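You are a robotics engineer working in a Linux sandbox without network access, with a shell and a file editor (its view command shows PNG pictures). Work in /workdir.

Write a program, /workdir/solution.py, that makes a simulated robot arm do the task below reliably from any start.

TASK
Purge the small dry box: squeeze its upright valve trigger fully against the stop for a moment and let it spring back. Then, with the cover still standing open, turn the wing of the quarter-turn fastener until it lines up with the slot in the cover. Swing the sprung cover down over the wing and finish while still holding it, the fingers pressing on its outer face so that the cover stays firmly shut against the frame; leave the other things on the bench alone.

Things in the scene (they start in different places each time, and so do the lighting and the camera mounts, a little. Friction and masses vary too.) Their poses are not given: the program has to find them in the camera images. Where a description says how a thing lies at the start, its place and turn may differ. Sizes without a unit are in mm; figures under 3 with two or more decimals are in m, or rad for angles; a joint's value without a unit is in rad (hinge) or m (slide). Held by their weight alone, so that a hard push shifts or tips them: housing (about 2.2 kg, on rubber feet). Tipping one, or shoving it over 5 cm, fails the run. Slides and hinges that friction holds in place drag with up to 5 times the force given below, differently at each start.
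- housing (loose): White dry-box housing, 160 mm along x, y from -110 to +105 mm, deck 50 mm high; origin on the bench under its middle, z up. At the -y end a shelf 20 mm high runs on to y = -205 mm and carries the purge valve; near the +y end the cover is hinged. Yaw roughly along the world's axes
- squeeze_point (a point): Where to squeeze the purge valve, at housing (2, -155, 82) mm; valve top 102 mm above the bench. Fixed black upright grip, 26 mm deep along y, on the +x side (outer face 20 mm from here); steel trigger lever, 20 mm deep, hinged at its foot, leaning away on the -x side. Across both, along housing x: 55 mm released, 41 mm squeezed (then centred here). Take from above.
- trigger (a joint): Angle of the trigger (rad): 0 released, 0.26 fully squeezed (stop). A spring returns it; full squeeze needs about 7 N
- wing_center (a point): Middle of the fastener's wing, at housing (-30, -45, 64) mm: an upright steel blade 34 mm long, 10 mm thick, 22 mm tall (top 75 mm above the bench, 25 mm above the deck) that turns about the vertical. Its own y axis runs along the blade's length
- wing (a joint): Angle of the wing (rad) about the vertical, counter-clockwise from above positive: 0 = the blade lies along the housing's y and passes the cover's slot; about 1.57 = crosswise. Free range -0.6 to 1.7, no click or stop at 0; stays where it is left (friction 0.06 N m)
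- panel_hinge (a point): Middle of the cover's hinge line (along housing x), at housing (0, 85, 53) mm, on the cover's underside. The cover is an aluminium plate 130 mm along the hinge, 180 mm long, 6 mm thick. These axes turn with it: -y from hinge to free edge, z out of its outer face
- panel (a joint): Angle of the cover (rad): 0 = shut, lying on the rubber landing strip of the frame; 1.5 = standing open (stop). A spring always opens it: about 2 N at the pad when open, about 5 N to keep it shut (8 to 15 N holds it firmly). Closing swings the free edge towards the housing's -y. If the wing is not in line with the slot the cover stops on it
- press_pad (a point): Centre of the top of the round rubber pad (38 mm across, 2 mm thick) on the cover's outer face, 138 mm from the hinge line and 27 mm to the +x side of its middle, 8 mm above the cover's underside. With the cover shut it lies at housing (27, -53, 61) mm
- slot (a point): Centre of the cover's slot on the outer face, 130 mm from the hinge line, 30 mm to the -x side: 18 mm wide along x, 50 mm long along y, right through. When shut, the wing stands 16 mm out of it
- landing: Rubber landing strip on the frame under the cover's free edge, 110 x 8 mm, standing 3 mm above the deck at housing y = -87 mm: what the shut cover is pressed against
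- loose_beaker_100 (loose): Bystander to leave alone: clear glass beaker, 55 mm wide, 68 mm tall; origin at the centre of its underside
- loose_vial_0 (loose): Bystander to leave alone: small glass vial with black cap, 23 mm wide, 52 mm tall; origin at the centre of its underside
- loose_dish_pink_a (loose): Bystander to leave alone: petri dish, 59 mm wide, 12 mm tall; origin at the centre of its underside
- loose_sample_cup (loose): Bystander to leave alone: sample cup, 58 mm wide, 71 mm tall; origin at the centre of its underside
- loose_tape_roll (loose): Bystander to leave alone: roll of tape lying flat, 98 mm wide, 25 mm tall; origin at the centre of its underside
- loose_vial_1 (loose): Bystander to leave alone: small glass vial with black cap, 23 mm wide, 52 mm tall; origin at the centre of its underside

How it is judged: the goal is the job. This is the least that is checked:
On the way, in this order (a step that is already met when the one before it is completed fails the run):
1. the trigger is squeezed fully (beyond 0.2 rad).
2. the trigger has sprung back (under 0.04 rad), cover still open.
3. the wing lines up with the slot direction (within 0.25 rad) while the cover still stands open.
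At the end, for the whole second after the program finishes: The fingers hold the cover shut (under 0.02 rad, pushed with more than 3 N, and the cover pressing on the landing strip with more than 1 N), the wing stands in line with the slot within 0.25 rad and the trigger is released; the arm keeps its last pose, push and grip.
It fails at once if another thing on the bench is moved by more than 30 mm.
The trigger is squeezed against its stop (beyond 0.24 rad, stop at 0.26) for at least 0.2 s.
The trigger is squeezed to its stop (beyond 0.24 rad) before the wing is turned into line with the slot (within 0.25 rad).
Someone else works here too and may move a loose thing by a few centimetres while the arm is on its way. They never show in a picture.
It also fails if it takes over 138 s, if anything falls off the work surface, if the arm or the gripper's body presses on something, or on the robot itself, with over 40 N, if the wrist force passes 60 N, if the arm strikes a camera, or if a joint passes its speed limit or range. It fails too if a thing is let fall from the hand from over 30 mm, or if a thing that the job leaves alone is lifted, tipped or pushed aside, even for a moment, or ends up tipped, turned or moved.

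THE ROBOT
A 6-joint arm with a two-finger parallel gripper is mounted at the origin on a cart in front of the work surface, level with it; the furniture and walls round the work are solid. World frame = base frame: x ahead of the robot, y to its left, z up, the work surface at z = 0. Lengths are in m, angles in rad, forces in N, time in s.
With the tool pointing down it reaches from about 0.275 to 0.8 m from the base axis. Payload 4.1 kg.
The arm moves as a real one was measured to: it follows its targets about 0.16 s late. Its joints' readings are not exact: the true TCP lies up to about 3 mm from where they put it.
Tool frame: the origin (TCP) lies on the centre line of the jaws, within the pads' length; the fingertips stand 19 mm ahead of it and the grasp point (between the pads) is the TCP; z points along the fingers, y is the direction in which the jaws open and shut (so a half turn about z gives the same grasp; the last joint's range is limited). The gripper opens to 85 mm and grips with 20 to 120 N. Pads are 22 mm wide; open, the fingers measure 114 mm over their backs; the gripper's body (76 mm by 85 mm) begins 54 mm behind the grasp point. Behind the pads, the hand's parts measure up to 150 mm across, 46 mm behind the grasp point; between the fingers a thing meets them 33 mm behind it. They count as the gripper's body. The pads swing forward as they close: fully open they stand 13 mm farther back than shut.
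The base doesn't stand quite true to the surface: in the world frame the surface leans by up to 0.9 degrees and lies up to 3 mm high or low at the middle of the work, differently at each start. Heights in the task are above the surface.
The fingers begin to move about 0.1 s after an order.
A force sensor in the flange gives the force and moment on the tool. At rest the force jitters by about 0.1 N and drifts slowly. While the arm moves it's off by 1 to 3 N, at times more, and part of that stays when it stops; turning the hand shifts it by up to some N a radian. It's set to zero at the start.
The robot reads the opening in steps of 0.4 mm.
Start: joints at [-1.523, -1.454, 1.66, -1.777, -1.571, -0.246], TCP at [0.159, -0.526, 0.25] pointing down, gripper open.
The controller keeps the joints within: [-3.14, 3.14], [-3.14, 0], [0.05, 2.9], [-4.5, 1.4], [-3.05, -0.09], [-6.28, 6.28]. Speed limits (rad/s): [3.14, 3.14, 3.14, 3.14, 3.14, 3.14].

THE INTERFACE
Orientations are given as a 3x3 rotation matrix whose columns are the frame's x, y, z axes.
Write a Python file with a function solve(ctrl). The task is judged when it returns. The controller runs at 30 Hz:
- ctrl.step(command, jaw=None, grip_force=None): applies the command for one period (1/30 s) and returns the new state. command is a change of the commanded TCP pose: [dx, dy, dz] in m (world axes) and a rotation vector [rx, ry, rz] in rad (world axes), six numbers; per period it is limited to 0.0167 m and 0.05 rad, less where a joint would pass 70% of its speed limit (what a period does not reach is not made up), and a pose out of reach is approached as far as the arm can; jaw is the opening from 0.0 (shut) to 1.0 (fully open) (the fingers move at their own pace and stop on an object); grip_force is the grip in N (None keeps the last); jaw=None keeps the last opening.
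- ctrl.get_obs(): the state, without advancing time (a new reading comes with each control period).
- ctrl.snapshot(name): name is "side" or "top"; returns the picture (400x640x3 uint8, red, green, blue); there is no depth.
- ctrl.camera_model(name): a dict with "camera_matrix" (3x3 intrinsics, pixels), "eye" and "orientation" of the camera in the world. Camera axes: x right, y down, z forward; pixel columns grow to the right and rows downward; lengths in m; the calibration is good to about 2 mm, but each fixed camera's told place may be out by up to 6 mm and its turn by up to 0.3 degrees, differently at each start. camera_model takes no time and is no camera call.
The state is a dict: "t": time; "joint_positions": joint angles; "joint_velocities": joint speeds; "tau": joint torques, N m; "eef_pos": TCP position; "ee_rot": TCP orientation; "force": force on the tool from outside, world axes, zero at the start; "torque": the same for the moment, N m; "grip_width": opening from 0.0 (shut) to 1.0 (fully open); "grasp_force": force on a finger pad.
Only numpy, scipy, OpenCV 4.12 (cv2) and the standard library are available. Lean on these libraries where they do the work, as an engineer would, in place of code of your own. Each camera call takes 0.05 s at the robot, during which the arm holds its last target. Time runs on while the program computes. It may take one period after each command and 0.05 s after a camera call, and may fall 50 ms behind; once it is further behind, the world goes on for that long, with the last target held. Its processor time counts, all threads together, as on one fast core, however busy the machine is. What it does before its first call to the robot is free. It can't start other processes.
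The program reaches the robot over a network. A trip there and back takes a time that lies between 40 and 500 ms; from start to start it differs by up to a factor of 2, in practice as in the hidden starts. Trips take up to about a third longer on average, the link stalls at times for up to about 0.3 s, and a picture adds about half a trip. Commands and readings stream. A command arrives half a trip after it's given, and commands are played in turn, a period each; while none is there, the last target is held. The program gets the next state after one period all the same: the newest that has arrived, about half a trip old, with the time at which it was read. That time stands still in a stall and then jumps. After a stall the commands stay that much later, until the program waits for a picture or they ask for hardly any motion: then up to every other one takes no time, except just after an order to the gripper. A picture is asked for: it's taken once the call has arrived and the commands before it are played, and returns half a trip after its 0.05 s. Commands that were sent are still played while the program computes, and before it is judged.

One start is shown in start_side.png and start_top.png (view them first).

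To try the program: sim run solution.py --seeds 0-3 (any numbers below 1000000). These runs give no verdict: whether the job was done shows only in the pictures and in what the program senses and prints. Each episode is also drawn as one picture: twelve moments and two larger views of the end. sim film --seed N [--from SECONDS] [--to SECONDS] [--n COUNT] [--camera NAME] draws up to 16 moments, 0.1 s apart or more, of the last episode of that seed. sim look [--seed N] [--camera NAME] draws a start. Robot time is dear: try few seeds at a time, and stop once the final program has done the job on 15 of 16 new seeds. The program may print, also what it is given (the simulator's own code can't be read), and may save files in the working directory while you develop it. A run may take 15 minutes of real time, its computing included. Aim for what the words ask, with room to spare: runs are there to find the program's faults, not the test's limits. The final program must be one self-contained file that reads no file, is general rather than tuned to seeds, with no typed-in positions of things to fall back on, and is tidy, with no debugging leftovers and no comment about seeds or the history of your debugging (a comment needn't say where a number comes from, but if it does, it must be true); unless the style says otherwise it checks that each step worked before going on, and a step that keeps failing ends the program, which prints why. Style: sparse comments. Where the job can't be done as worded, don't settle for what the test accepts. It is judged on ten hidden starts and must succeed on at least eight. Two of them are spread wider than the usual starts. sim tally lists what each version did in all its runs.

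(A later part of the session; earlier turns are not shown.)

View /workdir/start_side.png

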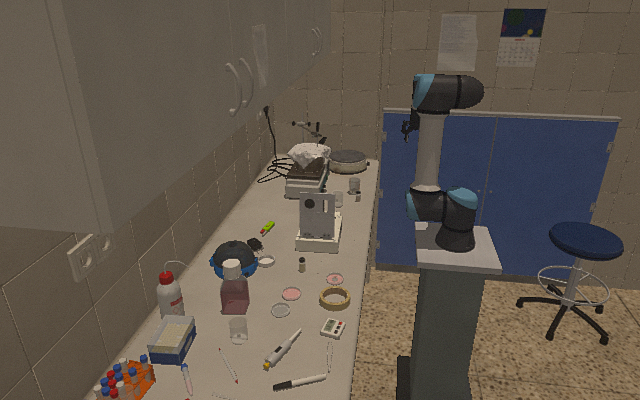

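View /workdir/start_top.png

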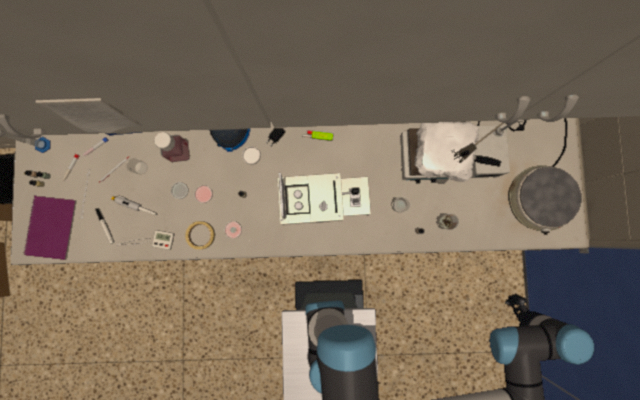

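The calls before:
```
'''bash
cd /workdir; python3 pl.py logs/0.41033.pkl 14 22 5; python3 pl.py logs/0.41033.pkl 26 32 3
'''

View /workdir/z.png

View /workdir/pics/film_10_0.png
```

```text
14.15 [ 533.6 -156.0   88.0] [ 533.6 -156.0   88.0] F [-0.4 -0.2  0.4] T [ 0.2  1.0 -0.2] w 73.6 76.5 g 0.0
14.33 [ 533.6 -156.0   88.0] [ 533.6 -156.0   88.0] F [-0.4 -0.6  0.5] T [-0.1  0.5 -1.8] w 72.8 75.3 g 0.0
14.48 [ 533.6 -156.0   88.0] [ 533.6 -156.0   88.0] F [-0.7  0.1  0.4] T [ 1.6  1.0 -1.3] w 71.9 74.5 g 0.0
14.64 [ 533.6 -156.0   88.0] [ 533.6 -156.0   88.0] F [-0.7 -0.0  0.7] T [-0.7  0.7 -1.4] w 71.1 73.7 g 0.0
14.82 [ 533.6 -156.0   88.0] [ 533.6 -156.0   88.0] F [-0.7 -0.5  0.4] T [-0.2  0.3  0.9] w 70.2 72.9 g 0.0
14.99 [ 533.6 -156.0   88.0] [ 533.6 -156.0   88.0] F [-0.5  0.1  0.5] T [-0.5 -0.5 -0.2] w 69.4 72.1 g 0.0
15.12 [ 533.6 -156.0   88.0] [ 533.6 -156.0   88.0] F [-0.9  0.0  0.5] T [-1.0  0.4 -1.5] w 68.5 71.3 g 0.0
15.33 [ 533.6 -156.0   88.0] [ 533.6 -156.0   88.0] F [-0.6 -0.2  0.4] T [ 0.6  1.1 -0.5] w 67.7 70.2 g 0.0
15.49 [ 533.6 -156.0   88.0] [ 533.6 -156.0   88.0] F [-0.4 -0.2  0.5] T [-0.4  0.4 -0.4] w 66.8 69.4 g 0.0
15.67 [ 533.6 -156.0   88.0] [ 533.6 -156.0   88.0] F [-0.7 -0.3  0.4] T [-0.1  0.9 -2.5] w 66.0 68.6 g 0.0
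15.83 [ 533.6 -156.0   88.0] [ 533.6 -156.0   88.0] F [-0.5 -0.1  0.7] T [-0.2 -0.4 -1.6] w 65.1 67.8 g 0.0
16.00 [ 533.6 -156.0   88.0] [ 533.6 -156.0   88.0] F [-0.6 -0.3  0.4] T [-0.4 -0.3 -1.3] w 64.3 67.0 g 0.0
16.14 [ 533.6 -156.0   88.0] [ 533.6 -156.0   88.0] F [-0.6 -0.1  0.3] T [ 0.2  0.5 -0.6] w 63.4 66.2 g 0.0
16.32 [ 533.6 -156.0   88.0] [ 533.6 -156.0   88.0] F [-0.5  0.1  0.6] T [-1.2 -0.5 -1.1] w 62.6 65.4 g 0.0
16.50 [ 533.6 -156.0   88.0] [ 533.6 -156.0   88.0] F [ 0.1 -0.2  1.1] T [  3.6 -19.0  -0.3] w 61.7 64.2 g 0.4
16.67 [ 533.6 -156.0   88.0] [ 533.9 -156.0   88.2] F [3.3 0.5 1.1] T [ 17.2 -96.4  -0.5] w 60.9 63.5 g 2.0
16.82 [ 533.6 -156.0   88.0] [ 534.2 -156.0   88.3] F [6.5 0.8 1.0] T [  27.1 -183.2   -1.8] w 60.0 62.7 g 3.7
16.89 [ 533.6 -156.0   88.0] [ 534.2 -155.9   88.4] F [7.5 1.4 1.8] T [  32.1 -197.9   -1.5] w 59.2 62.3 g 4.0
17.15 [ 533.6 -156.0   88.0] [ 534.5 -156.0   88.6] F [8.2 1.7 2.9] T [  41.5 -218.6    0.1] w 58.3 61.1 g 4.4
17.33 [ 533.6 -156.0   88.0] [ 534.6 -156.0   88.8] F [7.0 1.7 4.8] T [  43.7 -212.8    1.5] w 57.5 60.3 g 4.2
17.50 [ 533.6 -156.0   88.0] [ 534.7 -156.0   88.9] F [9.6 2.4 6.2] T [  60.8 -263.4    3.2] w 56.9 59.5 g 5.1
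17.65 [ 533.6 -156.0   88.0] [ 534.9 -156.0   89.1] F [9.6 2.3 6.8] T [  62.1 -273.8    2.5] w 56.9 58.7 g 5.3
17.82 [ 533.6 -156.0   88.0] [ 535.0 -156.0   89.2] F [10.4  3.1  9.2] T [  72.3 -298.2    2.6] w 56.9 57.5 g 5.7
17.98 [ 533.6 -156.0   88.0] [ 535.1 -156.0   89.3] F [10.8  2.9  9.4] T [  73.2 -306.6    1.6] w 56.9 57.2 g 7.6
18.12 [ 533.6 -156.0   88.0] [ 535.1 -156.0   89.3] F [10.9  2.9  9.3] T [  73.8 -305.6    0.7] w 56.9 57.2 g 7.7
18.24 [ 533.6 -156.0   88.0] [ 535.1 -156.0   89.3] F [10.8  3.1  9.4] T [  73.0 -305.6    1.4] w 56.9 57.2 g 7.7
18.44 [ 533.6 -156.0   88.0] [ 535.1 -156.0   89.3] F [10.8  3.2  9.6] T [  73.2 -305.6   -0.1] w 56.9 57.2 g 7.7
18.59 [ 533.6 -156.0   88.0] [ 535.1 -156.0   89.3] F [10.7  3.1  9.3] T [  72.8 -305.6    1.6] w 56.9 57.2 g 7.7
18.76 [ 533.6 -156.0   88.0] [ 535.1 -156.0   89.3] F [10.8  2.6  9.2] T [  73.2 -304.8    0.5] w 56.9 57.2 g 7.7
18.98 [ 533.6 -156.0   88.0] [ 535.1 -156.0   89.3] F [10.7  2.9  9.0] T [  72.4 -306.0    0.3] w 85.0 57.2 g 7.7
19.16 [ 533.6 -156.0   88.0] [ 535.1 -156.0   89.3] F [10.8  3.0  9.3] T [  72.1 -304.8    1.2] w 85.0 57.2 g 7.7
19.32 [ 533.6 -156.0   88.0] [ 535.1 -156.0   89.3] F [10.7  2.9  9.1] T [  74.1 -305.0    0.7] w 85.0 57.2 g 7.7
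19.46 [ 533.6 -156.0   88.0] [ 533.6 -156.0   88.1] F [-0.0 -0.3  0.1] T [-0.9  1.0  0.5] w 85.0 72.1 g 0.0
19.63 [ 533.6 -156.0   88.0] [ 533.6 -156.0   88.0] F [-0.4 -0.4 -0.1] T [ 0.2 -0.2  1.2] w 85.0 85.1 g 0.0
19.82 [ 533.6 -156.0   88.0] [ 533.6 -156.0   88.0] F [-0.4 -0.2  0.2] T [-0.8  1.0 -0.8] w 85.0 85.1 g 0.0
19.98 [ 533.6 -156.0   88.0] [ 533.6 -156.0   88.0] F [-0.4 -0.4  0.1] T [ 0.7  0.6 -0.2] w 85.0 85.1 g 0.0
20.14 [ 533.6 -156.0   88.0] [ 533.6 -156.0   88.0] F [-0.5 -0.5  0.2] T [-0.7 -0.7 -0.0] w 85.0 85.1 g 0.0
20.32 [ 533.6 -156.0   88.0] [ 533.6 -156.0   88.0] F [-0.4 -0.2  0.4] T [ 1.1 -0.8 -0.5] w 85.0 85.1 g 0.0
21.05 [ 533.6 -156.0   90.3] [ 533.6 -156.0   88.0] F [-0.3 -0.4  0.3] T [-0.8 -0.1 -0.5] w 85.0 85.1 g 0.0
21.22 [ 533.6 -156.0  111.5] [ 533.6 -156.0   88.0] F [-0.1 -0.3  0.5] T [-0.6 -0.1 -0.5] w 85.0 85.1 g 0.0
21.37 [ 533.6 -156.0  132.7] [ 533.6 -156.0   88.0] F [ 0.1 -0.2  0.1] T [-0.5 -0.1 -0.7] w 85.0 85.1 g 0.0
21.54 [ 533.6 -156.0  135.0] [ 533.4 -155.9   93.2] F [-0.5  0.1 -1.3] T [ 1.5  0.3 -1.2] w 0.0 85.1 g 0.0
21.72 [ 535.0 -148.2  135.0] [ 533.7 -156.1  114.0] F [-0.3 -0.6  1.1] T [ 2.2  0.1 -1.0] w 0.0 85.1 g 0.0
21.88 [ 539.0 -127.1  135.0] [ 533.8 -156.1  130.3] F [-0.2 -0.8  0.6] T [ 0.0 -0.1  0.2] w 0.0 85.1 g 0.0
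22.00 [544.3 -98.6 135.0] [ 533.7 -155.8  134.0] F [-0.6 -0.7 -0.4] T [-1.5  0.9 -1.1] w 0.0 70.6 g 0.0
26.09 [553.9 -47.1  77.3] [553.9 -47.1  78.8] F [-0.1 -0.2  0.7] T [-0.2  1.3 -2.0] w 0.0 0.0 g 0.0
26.22 [553.9 -47.1  77.0] [553.9 -47.1  78.5] F [-0.2 -0.1  0.4] T [-0.1  2.3 -1.2] w 0.0 0.0 g 0.0
26.32 [553.9 -47.1  76.7] [553.9 -47.1  78.2] F [-0.1 -0.1  0.5] T [0.4 1.1 0.1] w 0.0 0.0 g 0.0
26.38 [553.9 -47.1  76.4] [553.9 -47.1  78.0] F [-0.6 -0.0  0.6] T [0.2 0.6 0.4] w 0.0 0.0 g 0.0
26.41 [553.9 -47.1  76.1] [553.9 -47.1  77.9] F [-0.4 -0.2  0.3] T [ 1.2  0.3 -0.8] w 0.0 0.0 g 0.0
26.51 [553.9 -47.1  75.8] [553.9 -47.1  77.6] F [-0.6  0.1  0.3] T [ 0.1  2.1 -1.2] w 0.0 0.0 g 0.0
26.68 [553.9 -47.1  75.5] [553.9 -47.1  77.1] F [-0.3 -0.0  0.8] T [ 0.1  1.0 -0.6] w 0.0 0.0 g 0.0
26.78 [553.9 -47.1  75.2] [553.9 -47.1  76.8] F [-0.3  0.0  0.4] T [-1.7  1.5 -0.0] w 0.0 0.0 g 0.0
26.80 [553.9 -47.1  74.9] [553.9 -47.1  76.7] F [-0.6 -0.6  0.7] T [-0.6  0.7  0.1] w 0.0 0.0 g 0.0
26.97 [553.9 -47.1  74.6] [553.9 -47.1  76.2] F [-0.6 -0.2  0.3] T [-0.0  0.5 -0.9] w 0.0 0.0 g 0.0
27.07 [553.9 -47.1  74.3] [553.9 -47.1  76.0] F [-0.2 -0.4  0.7] T [-0.4  1.3 -1.0] w 0.0 0.0 g 0.0
27.20 [553.9 -47.1  74.0] [553.9 -47.1  75.7] F [-0.2 -0.3  0.5] T [-0.7  0.5 -0.8] w 0.0 0.0 g 0.0
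27.29 [553.9 -47.1  73.7] [553.9 -47.1  75.5] F [-0.1 -0.1  0.2] T [ 0.1  1.3 -1.3] w 0.0 0.0 g 0.0
27.39 [553.9 -47.1  73.4] [553.9 -47.1  75.2] F [-0.4 -0.1  0.3] T [-0.0 -0.1 -1.2] w 0.0 0.0 g 0.0
27.46 [553.9 -47.1  73.1] [553.9 -47.1  75.0] F [-0.6 -0.4  0.3] T [ 1.4  0.4 -1.0] w 0.0 0.0 g 0.0
27.60 [553.9 -47.1  72.8] [553.9 -47.1  74.6] F [-0.2 -0.3  0.3] T [-1.4  1.3 -0.4] w 0.0 0.0 g 0.0
27.72 [553.9 -47.1  72.5] [553.9 -47.1  74.2] F [-0.4 -0.1  0.2] T [-0.8  0.4  0.5] w 0.0 0.0 g 0.0
27.82 [553.9 -47.1  72.2] [553.9 -47.1  73.9] F [-0.4 -0.2  0.7] T [ 0.8  2.7 -1.5] w 0.0 0.0 g 0.0
27.84 [553.9 -47.1  71.9] [553.9 -47.1  73.8] F [-0.3 -0.1  0.4] T [ 0.9  0.3 -1.6] w 0.0 0.0 g 0.0
27.94 [553.9 -47.1  71.6] [553.9 -47.1  73.5] F [-0.2  0.2  0.5] T [0.4 0.8 0.6] w 0.0 0.0 g 0.0
28.10 [553.9 -47.1  71.3] [553.9 -47.1  73.1] F [ 0.1 -0.0  0.7] T [-0.7  0.6 -0.5] w 0.0 0.0 g 0.0
28.22 [553.9 -47.1  71.0] [553.9 -47.1  72.7] F [-0.2  0.4  0.4] T [ 0.1 -0.5  0.3] w 0.0 0.0 g 0.0
28.31 [553.9 -47.1  70.7] [553.9 -47.1  72.4] F [-0.3  0.0  0.5] T [ 0.4  1.1 -0.9] w 0.0 0.0 g 0.0
28.42 [553.9 -47.1  70.4] [553.9 -47.1  72.1] F [ 0.0 -0.3  0.4] T [-1.3  1.9 -0.3] w 0.0 0.0 g 0.0
28.52 [553.9 -47.1  70.1] [553.9 -47.1  71.8] F [ 0.1 -0.6  0.8] T [ 0.6 -0.7 -0.4] w 0.0 0.0 g 0.0
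28.60 [553.9 -47.1  69.8] [553.9 -47.1  71.6] F [-0.0 -0.5  0.6] T [0.0 0.8 0.6] w 0.0 0.0 g 0.0
28.69 [553.9 -47.1  69.5] [553.9 -47.1  71.3] F [-0.3 -0.5  0.4] T [-0.8 -0.5 -0.0] w 0.0 0.0 g 0.0
28.71 [553.9 -47.1  69.2] [553.9 -47.1  71.2] F [-0.2 -0.2  0.1] T [-0.9  0.0 -0.4] w 0.0 0.0 g 0.0
28.81 [553.9 -47.1  68.9] [553.9 -47.1  70.9] F [ 0.1 -0.6  0.4] T [-0.9 -0.5  0.6] w 0.0 0.0 g 0.0
28.97 [553.9 -47.1  68.6] [553.9 -47.1  70.5] F [-0.0 -0.4  0.2] T [ 0.7 -0.1 -0.9] w 0.0 0.0 g 0.0
29.11 [553.9 -47.1  68.4] [554.0 -47.1  70.2] F [-2.2  0.7  5.4] T [18.6 63.3  0.6] w 0.0 0.0 g 2.5
29.22 [553.9 -47.1  68.4] [554.0 -47.1  70.1] F [-4.9  1.3 10.6] T [ 36.7 136.0   0.2] w 0.0 0.0 g 5.1
29.31 [553.9 -47.1  68.4] [554.0 -47.1  70.0] F [-7.2  1.7 15.1] T [ 52.5 199.2  -1.5] w 0.0 0.0 g 7.2
29.41 [553.9 -47.1  68.4] [554.1 -47.1  69.9] F [-9.8  2.8 19.6] T [ 70.0 267.8  -2.5] w 0.0 0.0 g 9.6
29.51 [553.9 -47.1  68.4] [554.1 -47.1  69.9] F [-12.0   3.3  24.5] T [ 85.5 335.8  -1.6] w 0.0 0.0 g 12.0
29.56 [553.9 -47.1  68.4] [554.1 -47.1  69.8] F [-12.8   3.6  26.7] T [ 93.0 368.1  -2.8] w 0.0 0.0 g 13.1
29.66 [553.9 -47.1  68.4] [554.2 -47.1  69.8] F [-14.2   3.8  28.7] T [100.9 398.5  -1.7] w 0.0 0.0 g 14.1
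29.81 [553.9 -47.1  68.4] [554.2 -47.1  69.8] F [-15.0   3.8  29.4] T [102.5 412.2  -1.2] w 0.0 0.0 g 14.4
29.91 [553.9 -47.1  68.4] [554.2 -47.1  69.8] F [-14.7   3.8  29.5] T [101.7 410.8  -2.6] w 0.0 0.0 g 14.4
29.98 [553.9 -47.1  68.4] [554.2 -47.1  69.8] F [-14.8   3.6  29.1] T [102.6 411.2  -2.0] w 0.0 0.0 g 14.4
30.06 [553.9 -47.1  68.4] [554.2 -47.1  69.8] F [-14.7   3.8  29.5] T [103.1 411.4  -0.5] w 0.0 0.0 g 14.4
30.21 [553.9 -47.1  68.4] [554.2 -47.1  69.8] F [-14.9   3.9  29.2] T [103.2 412.0  -3.2] w 0.0 0.0 g 14.4
30.31 [553.9 -47.1  69.1] [554.2 -47.1  69.8] F [-15.2   3.7  29.6] T [102.2 411.7  -2.0] w 0.0 0.0 g 14.4
30.41 [553.9 -47.1  78.4] [554.2 -47.1  69.8] F [-15.0   3.8  29.6] T [103.4 412.0  -2.7] w 0.0 0.0 g 14.4
30.50 [553.9 -47.1  93.6] [554.2 -47.1  69.8] F [-15.0   3.9  29.6] T [103.5 411.8  -1.3] w 0.0 0.0 g 14.4
30.61 [553.9 -47.1 105.7] [554.2 -47.1  69.8] F [-15.0   4.2  29.6] T [102.6 411.9  -2.5] w 0.0 0.0 g 14.4
30.71 [553.9 -47.1 108.4] [554.1 -47.1  69.9] F [-11.2   2.6  20.3] T [ 71.6 305.8  -1.4] w 0.0 0.0 g 9.8
30.74 [553.9 -47.1 108.4] [554.0 -47.0  70.2] F [-3.1  0.6  2.5] T [11.7 72.0 -0.1] w 0.0 0.0 g 1.3
30.84 [553.9 -47.1 108.4] [553.8 -47.0  75.2] F [-0.4 -0.5 -0.9] T [ 0.4  0.4 -0.1] w 0.0 0.0 g 0.0
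31.02 [553.9 -47.1 108.4] [554.1 -47.1  95.6] F [-0.5 -1.0 -0.8] T [ 0.1 -0.4 -1.6] w 0.0 0.0 g 0.0
31.12 [553.9 -47.1 108.4] [554.2 -47.1 103.9] F [-0.0  0.0 -0.2] T [ 1.9  1.6 -0.5] w 0.0 0.0 g 0.0
31.21 [553.9 -47.1 108.4] [554.1 -47.1 106.9] F [-0.4  0.4 -0.2] T [ 1.1 -0.2 -2.1] w 0.0 0.0 g 0.0
31.28 [553.9 -47.1 108.4] [554.0 -47.1 107.8] F [-0.4 -0.5 -0.0] T [ 0.8 -0.7 -1.2] w 0.0 0.0 g 0.0
31.31 [553.9 -47.1 108.4] [554.0 -47.1 108.0] F [-0.4 -0.4 -0.3] T [ 1.0  1.6 -0.9] w 0.0 0.0 g 0.0
31.41 [553.9 -47.1 108.4] [554.0 -47.1 108.3] F [-0.1 -0.7 -0.2] T [ 1.1  0.2 -1.7] w 0.0 0.0 g 0.0
31.59 [553.9 -47.1 108.4] [553.9 -47.1 108.4] F [-0.4 -0.1 -0.2] T [-0.0  0.6 -1.4] w 0.0 0.0 g 0.0
```

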